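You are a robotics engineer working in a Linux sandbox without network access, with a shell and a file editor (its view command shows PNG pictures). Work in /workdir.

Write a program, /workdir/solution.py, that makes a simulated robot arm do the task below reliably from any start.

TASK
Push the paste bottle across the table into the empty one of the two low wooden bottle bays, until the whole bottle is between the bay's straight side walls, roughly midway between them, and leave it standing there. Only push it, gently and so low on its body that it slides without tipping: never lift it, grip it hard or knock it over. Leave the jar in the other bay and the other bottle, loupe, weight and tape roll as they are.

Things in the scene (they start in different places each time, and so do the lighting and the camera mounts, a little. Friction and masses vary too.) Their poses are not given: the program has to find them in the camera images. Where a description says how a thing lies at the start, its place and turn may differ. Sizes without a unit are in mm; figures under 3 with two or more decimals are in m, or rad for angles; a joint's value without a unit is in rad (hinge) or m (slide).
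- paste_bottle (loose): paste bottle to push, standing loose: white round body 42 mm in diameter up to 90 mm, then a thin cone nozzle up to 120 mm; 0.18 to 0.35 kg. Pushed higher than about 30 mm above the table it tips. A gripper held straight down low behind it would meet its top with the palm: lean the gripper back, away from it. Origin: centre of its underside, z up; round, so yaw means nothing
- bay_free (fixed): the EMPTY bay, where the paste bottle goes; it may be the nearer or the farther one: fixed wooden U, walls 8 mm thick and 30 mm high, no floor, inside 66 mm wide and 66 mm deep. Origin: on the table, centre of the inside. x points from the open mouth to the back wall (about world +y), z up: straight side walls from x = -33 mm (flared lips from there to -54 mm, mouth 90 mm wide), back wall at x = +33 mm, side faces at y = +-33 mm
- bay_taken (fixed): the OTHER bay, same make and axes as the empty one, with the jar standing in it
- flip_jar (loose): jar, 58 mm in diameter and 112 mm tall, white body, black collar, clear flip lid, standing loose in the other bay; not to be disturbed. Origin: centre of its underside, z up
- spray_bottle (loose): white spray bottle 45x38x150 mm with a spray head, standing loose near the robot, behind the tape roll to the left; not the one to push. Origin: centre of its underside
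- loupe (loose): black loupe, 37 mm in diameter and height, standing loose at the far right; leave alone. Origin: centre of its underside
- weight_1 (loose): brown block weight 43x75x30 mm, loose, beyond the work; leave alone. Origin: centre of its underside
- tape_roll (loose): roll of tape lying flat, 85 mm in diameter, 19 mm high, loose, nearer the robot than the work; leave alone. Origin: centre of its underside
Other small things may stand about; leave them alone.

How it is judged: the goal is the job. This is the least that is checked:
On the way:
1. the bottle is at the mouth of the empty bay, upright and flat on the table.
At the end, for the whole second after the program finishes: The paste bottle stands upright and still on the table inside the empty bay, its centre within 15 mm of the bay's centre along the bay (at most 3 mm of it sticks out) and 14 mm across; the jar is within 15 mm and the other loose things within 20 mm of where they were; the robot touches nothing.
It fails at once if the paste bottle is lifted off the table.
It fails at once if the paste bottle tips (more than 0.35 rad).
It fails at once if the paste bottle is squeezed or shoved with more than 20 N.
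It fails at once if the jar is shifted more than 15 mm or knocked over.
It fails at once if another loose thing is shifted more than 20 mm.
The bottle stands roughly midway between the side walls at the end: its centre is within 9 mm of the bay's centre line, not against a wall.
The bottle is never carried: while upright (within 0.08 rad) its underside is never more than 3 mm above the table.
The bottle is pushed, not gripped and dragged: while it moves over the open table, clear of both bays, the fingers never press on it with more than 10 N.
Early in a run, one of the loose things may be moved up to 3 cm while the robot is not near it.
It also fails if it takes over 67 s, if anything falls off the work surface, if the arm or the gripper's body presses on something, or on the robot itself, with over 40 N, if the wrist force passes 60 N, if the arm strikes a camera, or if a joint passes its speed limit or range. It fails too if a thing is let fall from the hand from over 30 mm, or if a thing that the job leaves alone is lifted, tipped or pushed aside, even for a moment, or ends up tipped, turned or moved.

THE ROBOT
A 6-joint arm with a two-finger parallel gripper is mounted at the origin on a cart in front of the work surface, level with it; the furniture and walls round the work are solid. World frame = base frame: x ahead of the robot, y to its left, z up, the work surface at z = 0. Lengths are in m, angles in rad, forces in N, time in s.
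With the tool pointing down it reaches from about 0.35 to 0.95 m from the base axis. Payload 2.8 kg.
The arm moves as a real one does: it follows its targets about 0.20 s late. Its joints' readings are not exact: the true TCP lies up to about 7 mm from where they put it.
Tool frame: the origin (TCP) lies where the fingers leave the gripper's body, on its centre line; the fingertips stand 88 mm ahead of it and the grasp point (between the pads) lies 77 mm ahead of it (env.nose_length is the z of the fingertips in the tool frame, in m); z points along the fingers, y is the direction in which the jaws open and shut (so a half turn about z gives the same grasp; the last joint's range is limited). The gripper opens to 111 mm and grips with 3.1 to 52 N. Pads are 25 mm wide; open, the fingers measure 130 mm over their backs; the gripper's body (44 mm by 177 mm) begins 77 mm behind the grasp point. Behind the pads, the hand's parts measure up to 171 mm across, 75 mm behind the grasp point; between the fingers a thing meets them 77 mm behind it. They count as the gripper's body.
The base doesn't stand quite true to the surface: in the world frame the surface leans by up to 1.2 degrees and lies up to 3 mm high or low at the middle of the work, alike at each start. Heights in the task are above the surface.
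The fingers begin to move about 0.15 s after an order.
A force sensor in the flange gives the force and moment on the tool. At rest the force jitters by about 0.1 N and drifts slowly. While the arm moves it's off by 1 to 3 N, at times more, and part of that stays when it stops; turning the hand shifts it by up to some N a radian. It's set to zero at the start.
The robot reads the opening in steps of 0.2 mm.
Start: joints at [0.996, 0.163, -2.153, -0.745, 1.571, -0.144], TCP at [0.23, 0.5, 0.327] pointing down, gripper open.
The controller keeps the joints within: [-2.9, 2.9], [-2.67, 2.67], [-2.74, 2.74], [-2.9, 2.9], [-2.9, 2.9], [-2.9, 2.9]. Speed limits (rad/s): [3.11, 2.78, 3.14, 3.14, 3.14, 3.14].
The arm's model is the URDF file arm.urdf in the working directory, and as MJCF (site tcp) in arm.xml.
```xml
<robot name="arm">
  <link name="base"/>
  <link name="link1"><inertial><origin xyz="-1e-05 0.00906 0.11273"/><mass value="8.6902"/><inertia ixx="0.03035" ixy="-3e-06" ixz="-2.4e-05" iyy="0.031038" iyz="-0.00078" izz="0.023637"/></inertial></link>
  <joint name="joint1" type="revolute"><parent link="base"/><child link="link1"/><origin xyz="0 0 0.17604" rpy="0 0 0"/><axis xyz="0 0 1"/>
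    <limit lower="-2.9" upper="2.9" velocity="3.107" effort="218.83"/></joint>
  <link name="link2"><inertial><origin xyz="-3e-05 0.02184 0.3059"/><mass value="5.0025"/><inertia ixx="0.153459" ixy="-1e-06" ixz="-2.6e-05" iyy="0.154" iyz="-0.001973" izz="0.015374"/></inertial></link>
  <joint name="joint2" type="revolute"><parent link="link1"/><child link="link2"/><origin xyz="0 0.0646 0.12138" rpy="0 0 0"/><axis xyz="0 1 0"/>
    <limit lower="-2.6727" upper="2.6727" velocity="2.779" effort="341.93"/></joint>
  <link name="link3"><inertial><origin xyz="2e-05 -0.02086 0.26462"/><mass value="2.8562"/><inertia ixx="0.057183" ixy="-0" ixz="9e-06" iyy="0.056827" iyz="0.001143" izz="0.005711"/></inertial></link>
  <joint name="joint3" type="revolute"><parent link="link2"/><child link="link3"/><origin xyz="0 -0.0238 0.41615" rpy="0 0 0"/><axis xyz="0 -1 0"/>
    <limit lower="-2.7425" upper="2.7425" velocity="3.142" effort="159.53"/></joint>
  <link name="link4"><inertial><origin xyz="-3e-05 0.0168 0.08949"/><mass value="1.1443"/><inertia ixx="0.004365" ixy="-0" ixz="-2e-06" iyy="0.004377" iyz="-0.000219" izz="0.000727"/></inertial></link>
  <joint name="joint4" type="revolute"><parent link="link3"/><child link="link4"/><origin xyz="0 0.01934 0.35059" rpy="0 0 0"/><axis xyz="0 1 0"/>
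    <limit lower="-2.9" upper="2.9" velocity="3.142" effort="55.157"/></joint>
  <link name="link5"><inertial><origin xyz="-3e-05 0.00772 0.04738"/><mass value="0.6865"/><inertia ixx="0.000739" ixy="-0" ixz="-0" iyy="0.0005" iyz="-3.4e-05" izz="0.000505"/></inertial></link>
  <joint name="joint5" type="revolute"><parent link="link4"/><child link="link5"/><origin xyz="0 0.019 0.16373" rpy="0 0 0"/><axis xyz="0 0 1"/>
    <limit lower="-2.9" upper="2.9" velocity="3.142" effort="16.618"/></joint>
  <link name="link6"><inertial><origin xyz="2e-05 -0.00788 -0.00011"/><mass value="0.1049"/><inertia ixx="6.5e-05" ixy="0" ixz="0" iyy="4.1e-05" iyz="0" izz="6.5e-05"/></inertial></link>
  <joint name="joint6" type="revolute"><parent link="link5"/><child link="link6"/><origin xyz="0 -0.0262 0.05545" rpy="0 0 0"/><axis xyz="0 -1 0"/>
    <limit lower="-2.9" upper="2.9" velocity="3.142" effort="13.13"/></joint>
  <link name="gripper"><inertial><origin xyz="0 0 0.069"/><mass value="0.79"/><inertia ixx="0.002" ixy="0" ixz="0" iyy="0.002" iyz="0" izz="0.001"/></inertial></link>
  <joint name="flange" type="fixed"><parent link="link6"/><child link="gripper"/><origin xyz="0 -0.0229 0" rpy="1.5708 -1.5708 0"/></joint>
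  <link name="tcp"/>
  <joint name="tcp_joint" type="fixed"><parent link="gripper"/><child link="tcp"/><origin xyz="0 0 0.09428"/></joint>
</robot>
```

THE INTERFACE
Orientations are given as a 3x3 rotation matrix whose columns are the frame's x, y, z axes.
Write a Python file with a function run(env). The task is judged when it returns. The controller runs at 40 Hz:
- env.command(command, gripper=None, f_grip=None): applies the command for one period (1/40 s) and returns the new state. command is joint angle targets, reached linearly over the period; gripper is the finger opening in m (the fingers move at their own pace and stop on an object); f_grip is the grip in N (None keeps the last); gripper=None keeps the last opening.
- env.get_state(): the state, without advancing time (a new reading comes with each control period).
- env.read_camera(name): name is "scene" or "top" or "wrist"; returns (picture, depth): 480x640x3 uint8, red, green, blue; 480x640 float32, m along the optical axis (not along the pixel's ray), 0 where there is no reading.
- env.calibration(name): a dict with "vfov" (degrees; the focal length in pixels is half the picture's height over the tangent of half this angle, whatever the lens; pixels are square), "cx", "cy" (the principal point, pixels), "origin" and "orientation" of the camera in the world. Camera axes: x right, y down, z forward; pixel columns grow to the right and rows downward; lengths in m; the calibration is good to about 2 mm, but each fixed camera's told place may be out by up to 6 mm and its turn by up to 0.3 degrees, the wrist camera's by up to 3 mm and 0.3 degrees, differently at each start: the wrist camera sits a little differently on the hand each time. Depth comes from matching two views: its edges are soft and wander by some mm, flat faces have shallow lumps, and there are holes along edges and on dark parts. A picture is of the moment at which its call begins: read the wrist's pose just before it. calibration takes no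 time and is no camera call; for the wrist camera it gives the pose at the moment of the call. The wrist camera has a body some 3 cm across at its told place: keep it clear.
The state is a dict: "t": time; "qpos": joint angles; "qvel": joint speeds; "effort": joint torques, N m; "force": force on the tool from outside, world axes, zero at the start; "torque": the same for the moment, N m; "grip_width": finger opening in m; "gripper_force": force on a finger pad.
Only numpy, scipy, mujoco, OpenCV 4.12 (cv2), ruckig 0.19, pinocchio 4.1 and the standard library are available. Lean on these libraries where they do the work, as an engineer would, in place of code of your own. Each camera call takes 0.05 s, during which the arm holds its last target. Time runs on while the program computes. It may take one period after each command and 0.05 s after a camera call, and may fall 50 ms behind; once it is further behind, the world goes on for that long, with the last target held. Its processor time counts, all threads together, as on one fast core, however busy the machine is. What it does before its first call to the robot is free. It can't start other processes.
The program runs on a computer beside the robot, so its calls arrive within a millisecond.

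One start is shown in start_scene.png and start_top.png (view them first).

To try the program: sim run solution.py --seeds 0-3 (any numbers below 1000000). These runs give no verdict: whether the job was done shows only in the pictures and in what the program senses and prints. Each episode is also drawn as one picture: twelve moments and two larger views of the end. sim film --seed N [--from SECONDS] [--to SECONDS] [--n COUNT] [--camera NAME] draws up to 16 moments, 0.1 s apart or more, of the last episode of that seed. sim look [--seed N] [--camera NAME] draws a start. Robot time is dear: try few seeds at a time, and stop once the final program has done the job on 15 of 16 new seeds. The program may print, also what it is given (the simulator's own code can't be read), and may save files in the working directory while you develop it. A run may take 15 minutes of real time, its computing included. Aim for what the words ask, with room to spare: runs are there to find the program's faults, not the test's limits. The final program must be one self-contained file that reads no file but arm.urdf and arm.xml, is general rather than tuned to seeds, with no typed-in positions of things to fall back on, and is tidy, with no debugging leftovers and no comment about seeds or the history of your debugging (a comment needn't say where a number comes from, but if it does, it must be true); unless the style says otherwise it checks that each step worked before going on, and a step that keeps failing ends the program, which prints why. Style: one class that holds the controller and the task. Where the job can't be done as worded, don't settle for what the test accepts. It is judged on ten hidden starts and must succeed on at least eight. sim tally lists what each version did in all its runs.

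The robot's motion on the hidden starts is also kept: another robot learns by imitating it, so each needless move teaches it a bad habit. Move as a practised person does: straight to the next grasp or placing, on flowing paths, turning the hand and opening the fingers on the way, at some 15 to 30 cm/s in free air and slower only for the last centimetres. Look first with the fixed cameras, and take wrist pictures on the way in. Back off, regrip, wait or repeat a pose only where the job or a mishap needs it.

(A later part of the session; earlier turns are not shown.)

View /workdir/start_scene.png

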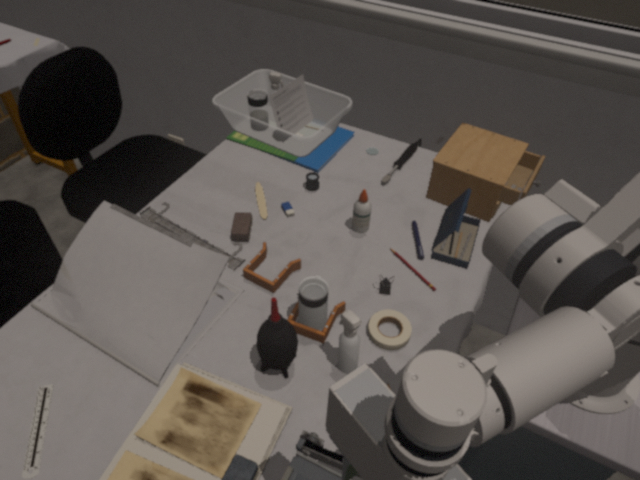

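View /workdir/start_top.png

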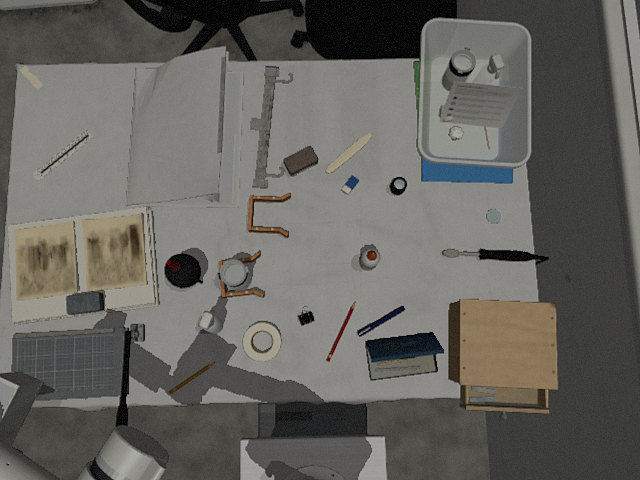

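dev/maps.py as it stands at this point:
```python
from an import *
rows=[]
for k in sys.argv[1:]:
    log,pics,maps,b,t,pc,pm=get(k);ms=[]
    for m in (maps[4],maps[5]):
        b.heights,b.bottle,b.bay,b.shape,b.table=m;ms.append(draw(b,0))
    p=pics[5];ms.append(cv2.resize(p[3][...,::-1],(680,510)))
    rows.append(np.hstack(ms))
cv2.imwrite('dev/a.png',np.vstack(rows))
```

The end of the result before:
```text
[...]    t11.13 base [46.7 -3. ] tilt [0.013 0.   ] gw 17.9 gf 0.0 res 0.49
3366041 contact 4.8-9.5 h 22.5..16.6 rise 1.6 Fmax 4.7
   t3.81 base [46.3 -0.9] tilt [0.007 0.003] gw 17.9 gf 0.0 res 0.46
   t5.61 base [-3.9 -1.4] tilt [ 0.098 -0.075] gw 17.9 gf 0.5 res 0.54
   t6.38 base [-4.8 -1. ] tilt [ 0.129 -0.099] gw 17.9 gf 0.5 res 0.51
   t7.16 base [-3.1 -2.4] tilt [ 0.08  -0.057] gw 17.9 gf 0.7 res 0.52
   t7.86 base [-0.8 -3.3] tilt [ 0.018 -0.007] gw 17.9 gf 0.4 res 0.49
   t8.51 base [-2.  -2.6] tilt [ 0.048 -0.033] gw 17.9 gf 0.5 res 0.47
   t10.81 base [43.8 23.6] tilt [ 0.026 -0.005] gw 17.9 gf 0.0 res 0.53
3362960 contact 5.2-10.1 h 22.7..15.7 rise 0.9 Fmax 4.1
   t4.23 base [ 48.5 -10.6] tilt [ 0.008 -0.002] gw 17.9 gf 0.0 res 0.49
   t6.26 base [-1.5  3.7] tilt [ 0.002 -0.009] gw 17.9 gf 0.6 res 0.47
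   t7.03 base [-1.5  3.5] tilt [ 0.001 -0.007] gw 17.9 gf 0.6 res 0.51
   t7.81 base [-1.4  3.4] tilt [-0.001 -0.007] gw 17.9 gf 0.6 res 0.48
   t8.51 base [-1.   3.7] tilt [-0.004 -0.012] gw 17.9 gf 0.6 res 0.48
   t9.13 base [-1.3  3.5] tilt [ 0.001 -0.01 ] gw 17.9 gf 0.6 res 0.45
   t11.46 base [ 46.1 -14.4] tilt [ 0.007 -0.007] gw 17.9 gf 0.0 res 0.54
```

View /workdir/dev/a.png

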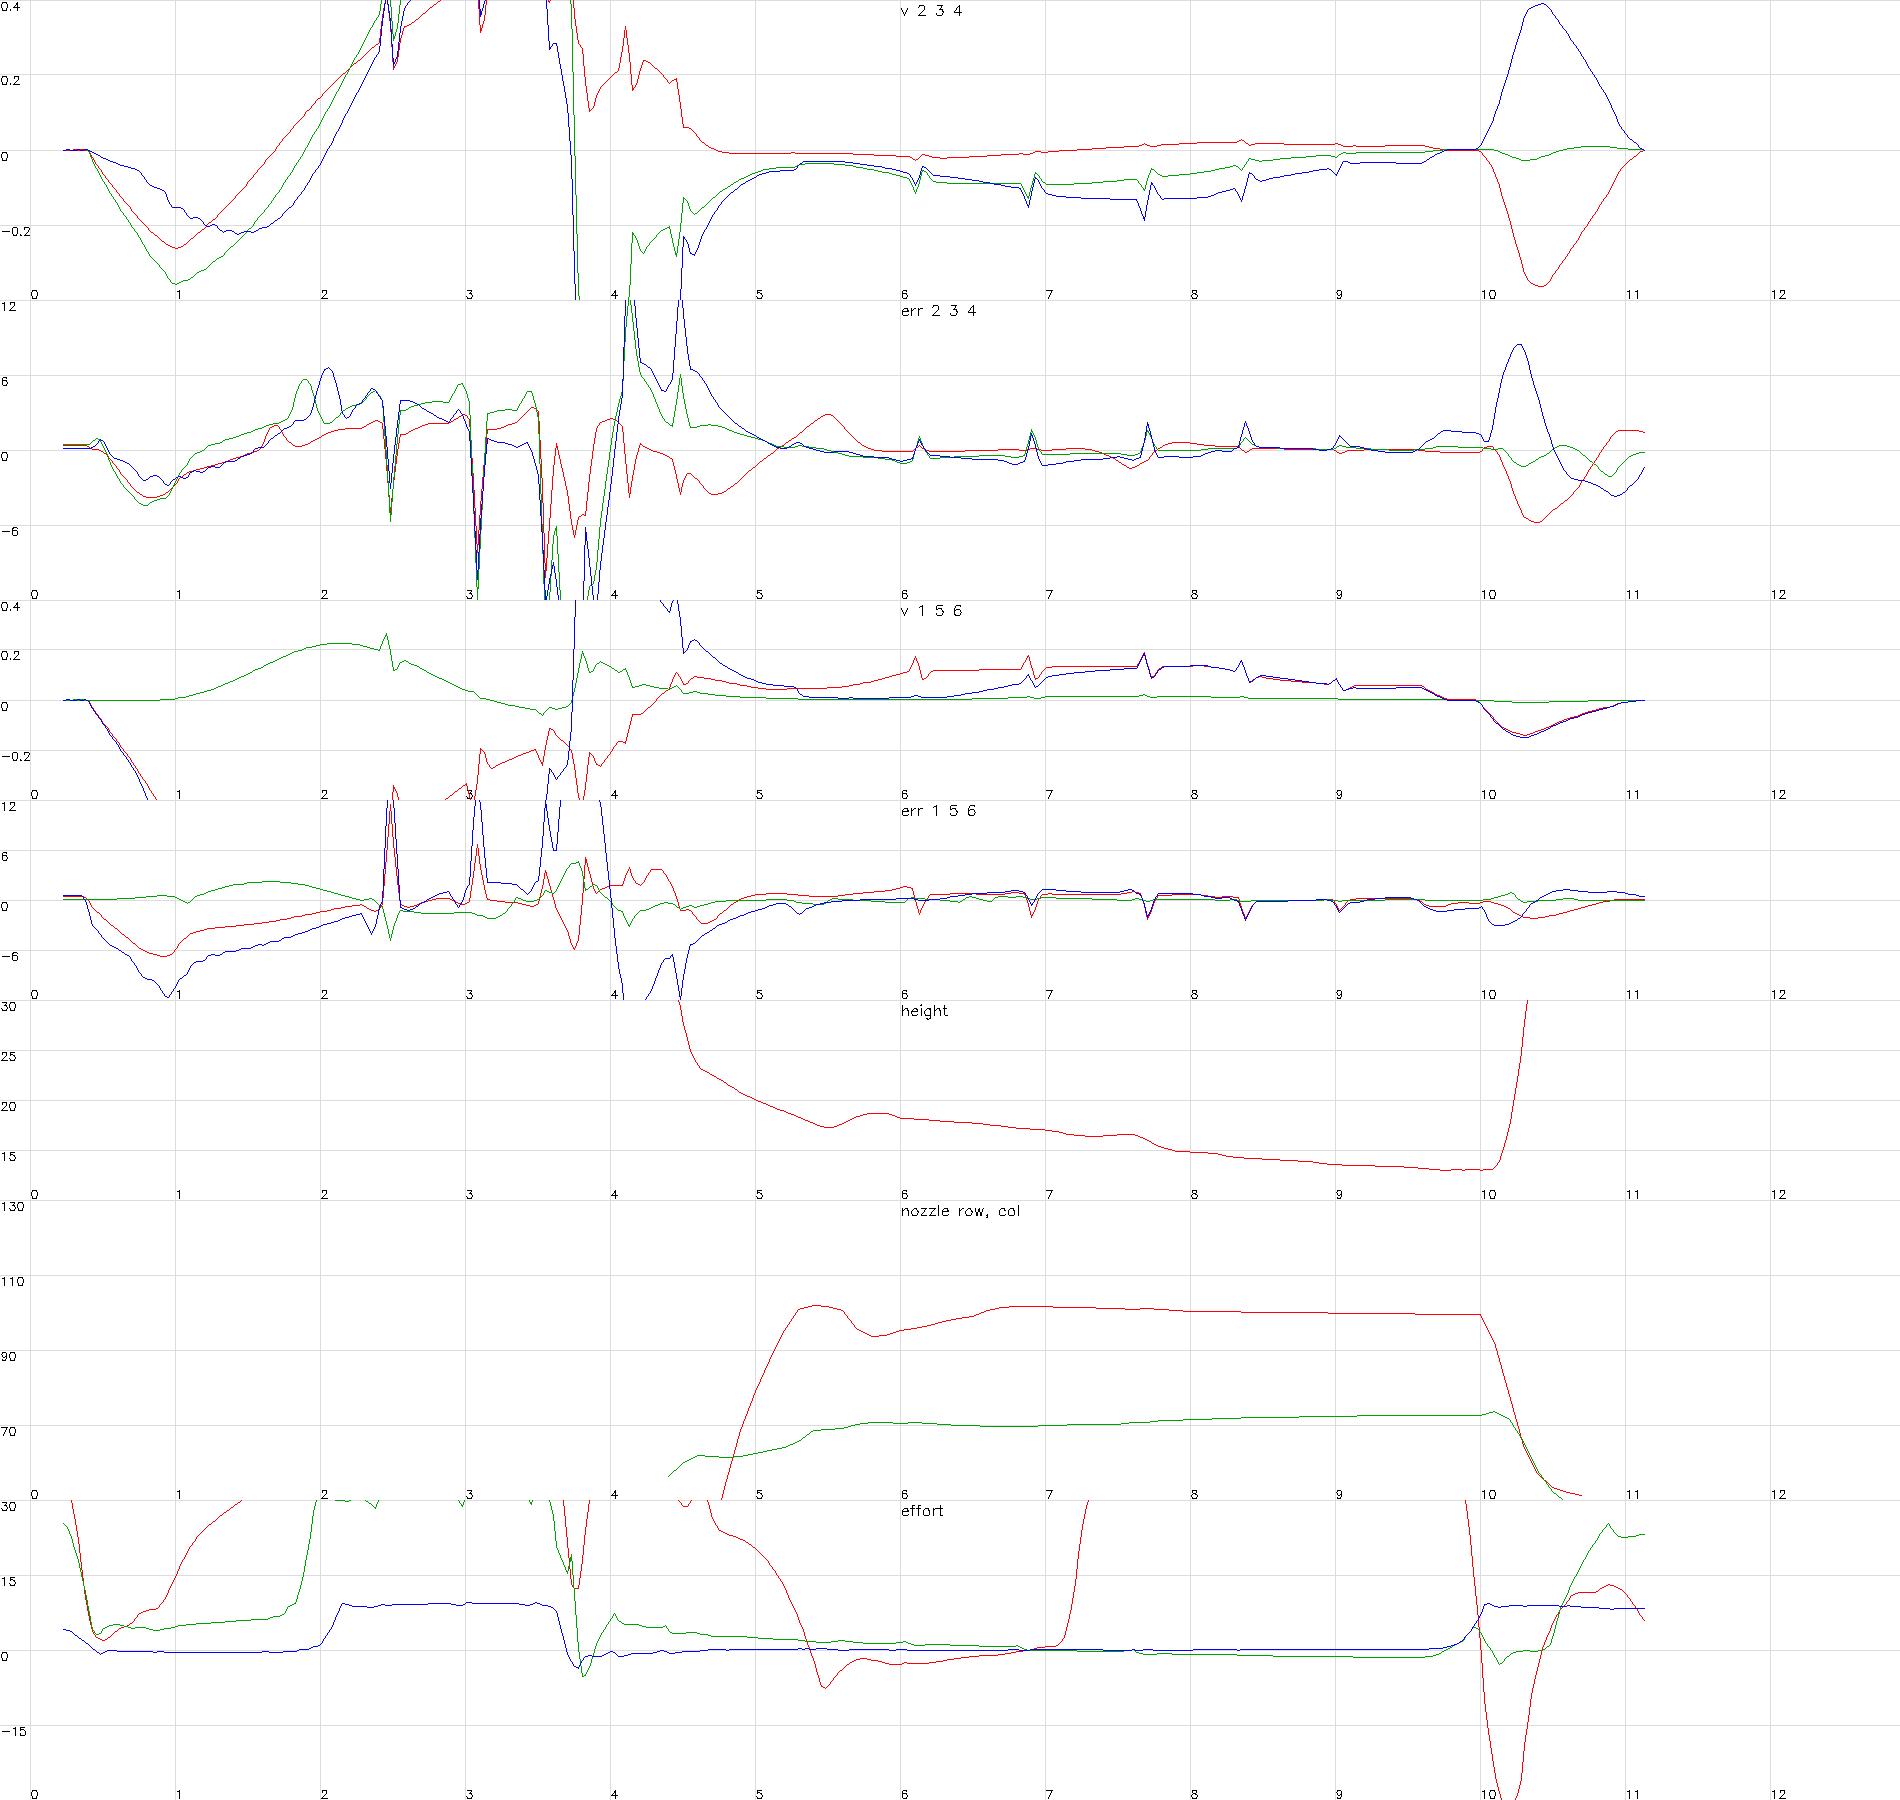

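```bash
cd /workdir; grep room dev/o.txt | sed 's/seat \[0. 0.\]//' | cut -c1-200; python dev/maps.py 3362960 3224397; sed -n 335,700p solution.py
```

View /workdir/dev/a.png

```text
    t0.00 top i0 pose [ 0.233  0.508  0.238  1.14  -0.002  0.   ] tz -11.3 room 7.2 [ 0.22  0.08 -0.12] b [ 649.5 -162.2] bay [ 610.2  126.7 1686.1]
    t2.36 wrist i20 pose [ 0.469  0.13   0.224  1.639  0.169 -0.055] tz -10.5 bay [ 606.8  114.1 1684.2]  bottle None room 6.5 [ 0.22  0.08 -0.12]
    t2.96 wrist i34 pose [ 0.555 -0.017  0.206  1.919  0.264 -0.088] tz -8.2 bay [ 607.7  115.4 1682.4]  bottle None room 6.3 [ 0.22  0.08 -0.12]
    t3.43 wrist i55 pose [ 0.624 -0.132  0.186  2.095  0.326 -0.11 ] tz -6.5 bay -  bottle [ 634.2 -183.7] room 12.0 [-0.07 -0.03 -0.03]
    t3.71 wrist i77 pose [ 0.663 -0.194  0.165  2.16   0.348 -0.119] tz -5.5 bay -  bottle [ 635.3 -183.8] room 12.0 [-0.07 -0.03 -0.03]
    t4.01 wrist i98 pose [ 0.659 -0.245  0.109  1.926  0.366 -0.084] tz -4.7 bay -  bottle [ 635.2 -183.9] room 12.0 [-0.07 -0.03 -0.03]
    t4.36 wrist i129 pose [ 0.638 -0.257  0.049  1.621  0.369 -0.043] tz -4.3 bay -  bottle [ 634.6 -184.2] room 12.0 [-0.07 -0.03 -0.02]
    t0.00 top i0 pose [ 0.233  0.508  0.238  1.14  -0.002  0.   ] tz 1.7 room 7.7 [0.13 0.01 0.35] b [594.9 -80. ] bay [ 625.2  201.1 1495.7]
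    t1.86 wrist i17 pose [0.404 0.23  0.229 1.25  0.114 0.121] tz -6.7 bay -  bottle None room 6.1 [0.1  0.12 0.29]
    t2.48 wrist i31 pose [0.493 0.081 0.214 1.334 0.222 0.208] tz -4.5 bay [ 618.7  198.8 1511.7]  bottle None room 6.5 [0.13 0.05 0.35]
    t2.96 wrist i53 pose [ 0.55  -0.037  0.191  1.382  0.295  0.263] tz -3.0 bay -  bottle None room 6.5 [0.13 0.05 0.35]
    t3.23 wrist i76 pose [ 0.572 -0.107  0.17   1.415  0.317  0.31 ] tz -2.1 bay -  bottle [ 586.  -109.5] room 6.6 [0.13 0.05 0.35]
    t3.53 wrist i97 pose [ 0.578 -0.156  0.118  1.435  0.332  0.342] tz -1.6 bay -  bottle [ 586.8 -109.8] room 6.6 [0.13 0.05 0.35]
    t3.88 wrist i128 pose [ 0.578 -0.176  0.056  1.444  0.335  0.35 ] tz -1.5 bay -  bottle [ 586.7 -110.1] room 6.6 [0.13 0.05 0.35]
    t0.00 top i0 pose [ 0.233  0.508  0.238  1.14  -0.002  0.   ] tz -11.0 room 12.0 [-0.02 -0.01 -0.01] b [ 617.  -191.7] bay [ 581.3  125.3 1710.5]
    t2.28 wrist i20 pose [ 0.447  0.118  0.225  1.358  0.169 -0.005] tz -7.9 bay [ 577.5  116.6 1711. ]  bottle None room 12.0 [-0.02 -0.01 -0.01]
    t2.91 wrist i34 pose [ 0.526 -0.04   0.206  1.484  0.269 -0.006] tz -5.8 bay [ 578.   115.8 1713.5]  bottle None room 12.0 [-0.02 -0.01 -0.01]
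    t3.36 wrist i53 pose [ 0.578 -0.155  0.187  1.556  0.328 -0.008] tz -4.3 bay -  bottle None room 12.0 [-0.02 -0.01 -0.01]
    t3.66 wrist i77 pose [ 0.606 -0.231  0.165  1.588  0.352 -0.013] tz -3.3 bay -  bottle [ 638.9 -209.5] room 5.5 [ 0.11  0.01 -0.25]
    t3.93 wrist i97 pose [ 0.616 -0.271  0.115  1.61   0.368 -0.009] tz -2.7 bay -  bottle [ 639.2 -209.7] room 5.9 [ 0.11  0.01 -0.25]
    t4.31 wrist i129 pose [ 0.645 -0.279  0.048  1.802  0.368 -0.105] tz -2.5 bay -  bottle [ 640.4 -210.2] room 5.7 [ 0.11  0.01 -0.25]
        tall = view.xy[view.valid & (view.height > 0.05)]
        best, most = None, 0
        for label in range(1, count):
            area = stats[label, cv2.CC_STAT_AREA]
            if not max(15, most) < area < 200:
                continue
            left, top, width, rows = stats[label, :4]
            box = np.s_[top:top + rows, left:left + width]
            patch = labels[box] == label
            heights = view.height[box][patch]
            heights = heights[heights < 0.3]
            if len(heights) < 5 or not 0.075 < np.percentile(heights, 75) < 0.125:
                continue
            xy = self.at_height(view, labels == label, NOZZLE_HEIGHT).mean(0)
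            around = np.linalg.norm(tall - xy, axis=1)
            if self.on_map(xy) and np.sum((around > 0.035) & (around < 0.05)) < 60:
                best, most = xy, area
        return best

    def find_bay(self, view):
        """The best match of a U of orange walls, open towards -y, with nothing tall inside."""
        walls = self.at_height(view, view.orange & ~(view.valid & (view.height > 0.05)), WALL_HEIGHT - 0.003)
        image = np.pad(self.rasterise(walls, np.ones(len(walls))), 18)
        tall = view.valid & (view.height > 0.06)
        taken = cv2.dilate(self.rasterise(view.xy[tall], view.height[tall]), np.ones((11, 11))) > 0
        patch = CELL * (np.moveaxis(np.indices((37, 37)), 0, -1) - 18)
        best, bay = 0.55, None
        for yaw in np.pi / 2 + np.linspace(-0.5, 0.5, 11):
            distance = wall_distance(turned(patch, -yaw))
            on, beside = distance < WALL_HALF, (distance > 0.010) & (distance < 0.018)
            score = cv2.matchTemplate(image, np.float32(on / on.sum() - beside / beside.sum()), cv2.TM_CCORR)
            score[taken] = 0
            if score.max() > best:
                best, bay = score.max(), np.r_[self.cells.reshape(-1, 2)[score.argmax()], yaw]
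        return None if bay is None else self.match_walls(walls, bay)

    @staticmethod
    def match_walls(points, guess):
        """Fit a bay's pose to points on top of its walls; None if too little of it shows."""
        points = points[wall_distance(in_bay_frame(points, guess)) < 0.016]
        if len(points) < 150:
            return None
        points = points[::1 + len(points) // 600]
        scale = np.array([1, 1, 0.04])

        def misfit(bay):
            return np.r_[wall_distance(in_bay_frame(points, bay)), (bay - guess) * scale]

        bay = least_squares(misfit, guess, loss="cauchy", f_scale=0.005, x_scale=0.003 / scale, max_nfev=15).x
        local = in_bay_frame(points, bay)
        local = local[wall_distance(local) < 0.006]
        sides = min(np.mean(local[:, 1] > 0.03), np.mean(local[:, 1] < -0.03)) if len(local) else 0
        return bay if sides > 0.12 and len(local) > 0.6 * len(points) and np.ptp(local[:, 0]) > 0.06 else None

    def fit_bay(self, view):
        tops = view.valid & view.orange & (np.abs(view.height - WALL_HEIGHT) < 0.006)
        bay = self.match_walls(view.xy[tops], self.bay)
        if bay is None:
            return
        if not self.bay_seen:
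            # The top camera's findings move to where the hand's own camera puts them.
            shift = bay[:2] - self.bay[:2]
            self.heights = cv2.warpAffine(self.heights, np.c_[np.eye(2), shift[::-1] / CELL], MAP_SHAPE[::-1],
                                          flags=cv2.INTER_NEAREST)
            if not self.bottle_seen:
                self.bottle = self.bottle + shift
        self.bay, self.bay_seen = bay, True

    @staticmethod
    def nozzle_near(view, guess, radius):
        """Rough place of the nozzle in a wrist picture, or the guess if it does not show."""
        nozzle = view.xy[view.valid & view.orange & (view.height > 0.085) & (view.height < 0.125)]
        nozzle = nozzle[np.linalg.norm(nozzle - guess, axis=1) < radius]
        return np.median(nozzle, 0).astype(float) if len(nozzle) > 20 else guess

    @staticmethod
    def fit_bottle(view, guess):
        """Fit the upright bottle's outline to the points round a guess; None if they do not agree with it."""
        upper = view.valid & (view.height > 0.045) & (view.height < 0.112)
        xy, height = view.xy[upper], view.height[upper]
        near = np.flatnonzero(np.linalg.norm(xy - guess, axis=1) < 0.032)
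        if len(near) < 150:
            return None
        near = near[::1 + len(near) // 600]
        xy, radius = xy[near], np.interp(height[near], PROFILE_HEIGHT, PROFILE_RADIUS)
        fit = least_squares(lambda centre: np.linalg.norm(xy - centre, axis=1) - radius, guess,
                            loss="cauchy", f_scale=0.002, x_scale=0.003, max_nfev=20)
        agree = np.abs(fit.fun) < 0.003
        if agree.mean() < 0.65:
            return None
        normals = (xy - fit.x)[agree]
        normals /= np.linalg.norm(normals, axis=1, keepdims=True)
        return fit.x if np.linalg.eigvalsh(normals.T @ normals / len(normals))[0] > 0.12 else None

    def refresh(self, view):
        """Update the bay, the bottle and the map from a wrist picture."""
        self.fit_bay(view)
        bottle = self.fit_bottle(view, self.nozzle_near(view, self.bottle, 0.06))
        if bottle is not None:
            self.bottle, self.bottle_seen = bottle, True
        self.tick()
        self.map_obstacles(view, self.bottle, 0.040 if bottle is None else 0.006)

    def map_obstacles(self, view, bottle, bottle_doubt):
        """Enter a picture in the height map, leaving out the bottle and the empty bay."""
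        use, height = view.valid, view.height
        if view.camera == "top":
            # From afar, depth flattens low things, blurs tall ones and misses thin ones, which show by their colour.
            smooth = cv2.medianBlur(np.where(use, height, np.float32(0)), 5)
            low = (smooth > 0.006) & (cv2.dilate(smooth, np.ones((7, 7))) > 0.0105)
            floor = np.where(low | view.orange, np.float32(WALL_HEIGHT), np.float32(0.015) * view.marked)
            arm = cv2.dilate(np.uint8((view.depth > 0) & (height > LAYER * LAYERS)), np.ones((15, 15))) > 0
            use = (use | (height > 0.05)) & ~arm
            height = np.where(height > WALL_HEIGHT, height, floor)
        else:
            self.clear_vacated(view)
            height = height * (height > 0.005)
        use = use & (height > 0) & (view.height > -0.02) & (height < LAYER * LAYERS)
        xy, height = view.xy[use], height[use]
        sight = xy + (view.origin[:2] - xy) * ((BOTTLE_HEIGHT - height).clip(0) / (view.origin[2] - height))[:, None]
        keep = segment_distance(bottle, xy, sight) > BOTTLE_RADIUS + bottle_doubt
        self.heights = np.maximum(self.heights, self.rasterise(xy[keep], height[keep]))
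        low = (self.heights > 0) & (self.heights < 0.05)
        local = in_bay_frame(self.cells[low], self.bay)
        self.heights[low] *= (wall_distance(local) > 0.016) & (np.abs(local).max(1) > 0.045)

    def clear_vacated(self, view):
        """Empty the map cells through whose tops a picture sees."""
        filled = self.heights > 0
        xy = self.cells[filled]
        local = (np.c_[xy, self.table_z(xy) + self.heights[filled]] - view.origin) @ view.axes
        pixel = np.rint(view.centre + view.focal * local[:, :2] / local[:, 2:].clip(0.01)).astype(int)
        nearest = np.pad(cv2.erode(view.depth, np.ones((5, 5))), 1)
        column, row = (pixel + 1).clip(0, np.array(nearest.shape[::-1]) - 1).T
        self.heights[filled] *= (local[:, 2] < 0.01) | (nearest[row, column] < local[:, 2] + 0.005)

    # ---- planning ----

    def build_field(self):
        """Signed distance to the nearest obstacle, at heights LAYER apart."""
        heights = self.heights.copy()
        _, labels, stats, _ = cv2.connectedComponentsWithStats(np.uint8(heights > 0))
        heights[stats[labels, cv2.CC_STAT_AREA] < 4] = 0
        heights[np.linalg.norm(self.cells - self.bottle, axis=-1) < BOTTLE_RADIUS + 0.006] = 0
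        self.tick()
        levels = LAYER * np.arange(LAYERS, dtype=np.float32)
        field = np.full((LAYERS,) + MAP_SHAPE, 0.1, np.float32)
        for level in levels:
            solid = np.uint8(heights > level + 0.003)
            if not solid.any():
                break
            flat = CELL * (cv2.distanceTransform(1 - solid, cv2.DIST_L2, 5) - cv2.distanceTransform(solid, cv2.DIST_L2, 3))
            flat -= np.float32(CELL / 2)
            beside = np.maximum(flat, 0) ** 2
            for layer, above in enumerate(levels - level - LAYER):
                if above <= 0:
                    np.minimum(field[layer], np.maximum(flat, above), out=field[layer])
                elif above < 0.05:
                    np.minimum(field[layer], np.sqrt(beside + above ** 2), out=field[layer])
        self.field = field.reshape(-1, MAP_SHAPE[1])
        self.tick()

    def distance(self, points):
        """Distance from points (..., n, 3) to the nearest obstacle."""
        flat = points.reshape(-1, points.shape[-2], 3).astype(np.float32)
        row = ((flat[..., 0] - MAP_ORIGIN[0]) / CELL).clip(0, MAP_SHAPE[0] - 1)
        column = ((flat[..., 1] - MAP_ORIGIN[1]) / CELL).clip(0, MAP_SHAPE[1] - 1).astype(np.float32)
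        level = ((flat[..., 2] - self.table_z(flat[..., :2])) / LAYER).clip(0, LAYERS - 1.001)
        layer = np.floor(level)
        below, above = (cv2.remap(self.field, column, np.float32(row + k * MAP_SHAPE[0]), cv2.INTER_LINEAR)
                        for k in (layer, layer + 1))
        return (below + (above - below) * (level - layer)).reshape(points.shape[:-1])

    def push_poses(self, shapes, count):
        """The bottle's path in the bay's frame and the hand poses behind it, for each shape."""
        start = in_bay_frame(self.bottle, self.bay)
        span = np.linalg.norm(start)
        controls = np.zeros((len(shapes), 6, 2))
        controls[:, 0] = start
        controls[:, 4, 0] = -0.15 * span
        controls[:, 3, 0] = -(0.15 + shapes[:, 4]) * span
        controls[:, 1] = (2 * start + controls[:, 3]) / 3 + span * shapes[:, 0:2]
        controls[:, 2] = (start + 2 * controls[:, 3]) / 3 + span * shapes[:, 2:4]
        path = self.bases[count] @ controls
        tangent = np.gradient(path, axis=1, edge_order=2)
        share = np.linspace(0, 1, count)
        heading = (self.bay[2] + np.arctan2(tangent[..., 1], tangent[..., 0])
                   + np.outer(shapes[:, 5], 1 - share) + np.outer(shapes[:, 6], share))
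        roll = np.outer(shapes[:, 7], np.ones(count))
        xy = self.bay[:2] + turned(path, self.bay[2]) - seat_distance(roll)[..., None] * direction(heading)

        # Rolling dips one fingertip and raises the other; a rolled hand leans less so that both stay low.
        lean, cant = LEAN - 0.3 * roll ** 2, np.abs(np.sin(roll))
        lowest = TABLE_ROOM + (NOTCH[0] + FINGER_X) * np.sin(lean) * np.cos(roll) + (GAP / 2 + TIP_THICKNESS) * cant
        # Rising fingertips would lift the bottle's heel, so they sink a little all the way.
        sink = np.minimum(SINK_SLOPE * span, HIGHEST_TOUCH - lowest - cant * GAP / 2)
        return path, np.dstack([xy, self.table_z(xy) + lowest + sink * (1 - share), heading, lean, roll])

    @staticmethod
    def wrist_geometry(tcp, axes):
        """Centres of the wrist's spheres and the turn of the last joint, for tool frames."""
        wrist = tcp - WRIST_LENGTH * axes[..., 2]
        base = np.arctan2(wrist[..., 1], wrist[..., 0]) - np.arcsin(WRIST_SIDE / np.hypot(wrist[..., 0], wrist[..., 1]))
        side = np.stack([-np.sin(base), np.cos(base), 0 * base], -1)
        link = np.cross(axes[..., 2], side)
        link /= np.linalg.norm(link, axis=-1, keepdims=True)
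        centres = wrist[..., None, :] - WRIST_SPHERES[:, :1] * link[..., None, :] + WRIST_SPHERES[:, 1:2] * side[..., None, :]
        turn = np.pi / 2 + np.arctan2(-np.sum(link * axes[..., 0], -1), np.sum(link * axes[..., 1], -1))
        return centres, turn

    def judge(self, shapes):
        """Cost of each shape, and the least room that it leaves round the bottle, the hand and the wrist."""
        path, poses = self.push_poses(shapes, 20)
        steps = np.linalg.norm(np.diff(path, axis=1), axis=-1) + 1e-5
        bending = np.sum(np.diff(poses[..., 3]) ** 2 / steps, 1)
        off_axis = np.mean(path[..., 1] ** 2 * np.clip((path[..., 0] + 0.08) / 0.04, 0, 1), 1)
        cost = (steps.sum(1) + 0.005 * bending + 300 * off_axis
                + 0.08 * np.sum(shapes[:, 5:7] ** 2, 1) + 0.3 * shapes[:, 7] ** 2
                + 0.02 * np.sum((shapes - SHAPE_PLAIN)[:, :5] ** 2, 1))

        landing = np.stack([self.behind(poses[:, 0], *spot) for spot in ((0.062, 0.035), (0.045, 0.008), (0.022, 0.0))], 1)
        tcp, axes = tool_frame(np.concatenate([landing, poses], 1))
        hand = tcp[..., None, :] + np.vstack([FINGER_POINTS, PALM_POINTS]) @ axes.swapaxes(-1, -2)
        fingers = hand[..., :len(FINGER_POINTS), :]
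        wrist, turn = self.wrist_geometry(tcp, axes)
        path = np.concatenate([path[:, [0] * 3], path], 1)
        bottle = np.dstack([self.bay[:2] + turned(path, self.bay[2]), np.full(turn.shape, -0.02)])
        away = self.distance(np.concatenate([bottle[..., None, :], wrist, hand], -2))
        wrist_away = np.minimum(away[..., 1:1 + len(WRIST_SPHERES)], wrist[..., 2]) - WRIST_SPHERES[:, 2]
        room = np.stack([away[..., 0] - BOTTLE_RADIUS, wrist_away.min(-1) - 0.01, away[..., 1 + len(WRIST_SPHERES):].min(-1)])
        walls = np.stack([wall_distance(path) - BOTTLE_RADIUS,
                          wall_distance(in_bay_frame(fingers[..., :2], self.bay)).min(-1)]) - WALL_HALF
        every = np.concatenate([room, walls, [0.2 * (JOINT_LIMITS[5] - 0.02 - turn)]])
        cost += 400 * np.sum(np.maximum(WANTED_ROOM - room, 0) ** 2, 0).mean(1)
        cost += 20000 * np.sum(np.maximum(NEEDED_ROOM - every, 0) ** 2, 0).mean(1)
        return cost, every.min((0, 2))

    def polish(self, shape, speed_limit):
        """Improve a shape locally, keeping the arm on the move meanwhile."""
        size = len(shape)
        nudges = 0.01 * np.vstack([np.zeros(size), np.eye(size), -np.eye(size)])
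        calls = itertools.count(1)

        def cost_and_slope(x):
            if next(calls) % 6 == 0:
                self.tick(speed_limit=speed_limit)
            cost = self.judge(x + nudges)[0]
            return cost[0], (cost[1:-size] - cost[-size:]) / 0.02

        return minimize(cost_and_slope, shape, jac=True, method="SLSQP", bounds=list(zip(SHAPE_LOW, SHAPE_HIGH)),
                        options={"maxiter": 15, "ftol": 2e-5})

    def plan(self):
        """Choose the shape of the push; search widely if the present one has become tight."""
        self.build_field()
        best = self.polish(self.shape, FREE_SPEED)
        if self.judge(best.x[None])[1][0] < min(NEEDED_ROOM / 2, self.room - 0.002):
            trials = np.random.default_rng(0).uniform(SHAPE_LOW, SHAPE_HIGH, (4, 100, len(SHAPE_PLAIN)))
            for batch in 0.7 * trials + 0.3 * SHAPE_PLAIN:
                self.tick(speed_limit=PUSH_SPEED)
                other = self.polish(batch[self.judge(batch)[0].argmin()], PUSH_SPEED)
                best = min(best, other, key=lambda result: result.fun)
        self.shape, self.room = best.x, self.judge(best.x[None])[1][0]

    @staticmethod
    def behind(pose, back, up):
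        pose = pose.copy()
        pose[..., :2] -= back * direction(pose[..., 3])
        pose[..., 2] += up
        return pose

    def push_route(self):
        """One flowing route: over the bottle, down behind it, and on into the bay."""
        push = self.push_poses(self.shape[None], PUSH_POINTS)[1][0]
        ahead = direction(push[:, 3])
        push[:, :2] -= self.seat_error[0] * ahead + self.seat_error[1] * turned(ahead, np.pi / 2)
        start, touch = self.start, push[0]
        hook = [self.behind(touch, *spot)[:3] for spot in ((0.050, 0.15), (0.068, 0.04), (0.045, 0), (0.015, 0), (0, 0))]
        travel = start[:2] - self.bottle
        if np.linalg.norm(travel) > 0.2:
            cruise = max(start[2], self.heights.max() + 0.05)
            controls = [start[:3], np.r_[self.bottle + 0.5 * travel, cruise],
                        np.r_[self.bottle + 0.06 * travel / np.linalg.norm(travel), BOTTLE_HEIGHT + 0.07]] + hook
        else:
            controls = [start[:3]] + hook[1:]
        places = spline_basis(len(controls), 3, REACH_POINTS + 1) @ controls
        length = path_length(places)
        share = np.clip(length / max(length[-1] - 0.1, length[-1] / 2), 0, 1)[:, None]
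        angles = start[3:] + (touch[3:] - start[3:]) * share ** 2 * (3 - 2 * share)
        poses = np.vstack([np.c_[places, angles][:-1], push])
        length = path_length(poses[:, :3])
        past_touch = length - length[REACH_POINTS]
        speed = np.interp(past_touch, [-0.2, -0.05, -0.008, 0.008, 0.04], [FREE_SPEED, 0.12, SLOW_SPEED, SLOW_SPEED, PUSH_SPEED])
        speed = np.minimum(speed, np.interp(length[-1] - length, [0.02, 0.08, 0.2], [SLOW_SPEED, PUSH_SPEED, 1.0]))
        return self.timed(poses, speed)

    @staticmethod
    def timed(poses, speed):
        """A route whose speeds allow for its bends, the turning of the hand and the stop at its end."""
        length = path_length(poses[:, :3])
        slope = np.gradient(poses, length, axis=0)
        bend = np.linalg.norm(np.gradient(slope[:, :3], length, axis=0), axis=1)
        speed = np.min([speed, np.sqrt(2 * ACCELERATION / (bend + 1e-6)),
                        TURN_SPEED / (np.linalg.norm(slope[:, 3:], axis=1) + 1e-6)], 0)
        speed[-1] = 0.005
        energy = np.minimum.accumulate((speed ** 2 + ACCELERATION * length)[::-1])[::-1] - ACCELERATION * length
        return SimpleNamespace(poses=poses, length=length, speed=np.sqrt(energy))

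    # ---- moving ----

    def forward(self, joints):
        self.data.qpos[:] = joints
        mujoco.mj_kinematics(self.model, self.data)
        return self.data.site_xpos[0].copy(), self.data.site_xmat[0].reshape(3, 3).copy()

    def measured_pose(self):
        tcp, axes = self.forward(self.env.get_state()["qpos"])
        ahead = np.cross([0, 0, 1], axes[:, 1])
        ahead /= np.linalg.norm(ahead)
        heading = np.arctan2(ahead[1], ahead[0])
        return np.r_[tcp + axes @ NOTCH, heading, np.arcsin(ahead @ axes[:, 2]), -np.arcsin(axes[2, 1])]

    def inverse(self, pose):
        goal, goal_axes = tool_frame(pose)
        joints, jacobian = self.joints.copy(), np.zeros((6, 6))
        for _ in range(10):
            tcp, axes = self.forward(joints)
            error = np.r_[goal - tcp, cv2.Rodrigues(goal_axes @ axes.T)[0].ravel()]
            if np.abs(error).max() < 1e-5 and np.all(np.abs(joints) < JOINT_LIMITS + 0.1):
                return joints.clip(-JOINT_LIMITS, JOINT_LIMITS)
            mujoco.mj_comPos(self.model, self.data)
            mujoco.mj_jacSite(self.model, self.data, jacobian[:3], jacobian[3:], 0)
            joints += np.linalg.solve(jacobian, error)
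        raise RuntimeError("the route leaves the arm's range")

    def on_route(self, values):
        low = min(int(self.index), len(values) - 2)
        return values[low] + (self.index - low) * (values[low + 1] - values[low])

    def index_at(self, length):
        return np.interp(length, self.route.length, np.arange(len(self.route.length)))

    def begin(self, route):
        self.route, self.index, self.speed = route, 0.0, 0.0
        self.offset, self.offset_rate = self.pose - route.poses[0], np.zeros(6)
        self.force_zero = np.array(self.state["force"])

    def steer(self, route):
        """Change to a corrected route; the difference fades out on the way."""
        self.offset += self.on_route(self.route.poses) - self.on_route(route.poses)
        self.route = route

    def tick(self, periods=1, speed_limit=FREE_SPEED):
        """Advance along the route and send one command."""
        if self.route is None:
            return
        for _ in range(periods):
            wanted = min(speed_limit, self.on_route(self.route.speed), self.lining_up_speed())
            self.speed += np.clip(wanted - self.speed, -3 * ACCELERATION * DT, ACCELERATION * DT)
            self.index = self.index_at(self.on_route(self.route.length) + self.speed * DT)
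            self.offset_rate -= (BLEND_RATE ** 2 * self.offset + 2 * BLEND_RATE * self.offset_rate) * DT
            self.offset += self.offset_rate * DT
        self.pose = self.on_route(self.route.poses) + self.offset
        step = self.inverse(self.pose) - self.joints
        step /= max(1.0, np.abs(step).max() / JOINT_STEP)
        self.joints = self.joints + step
```

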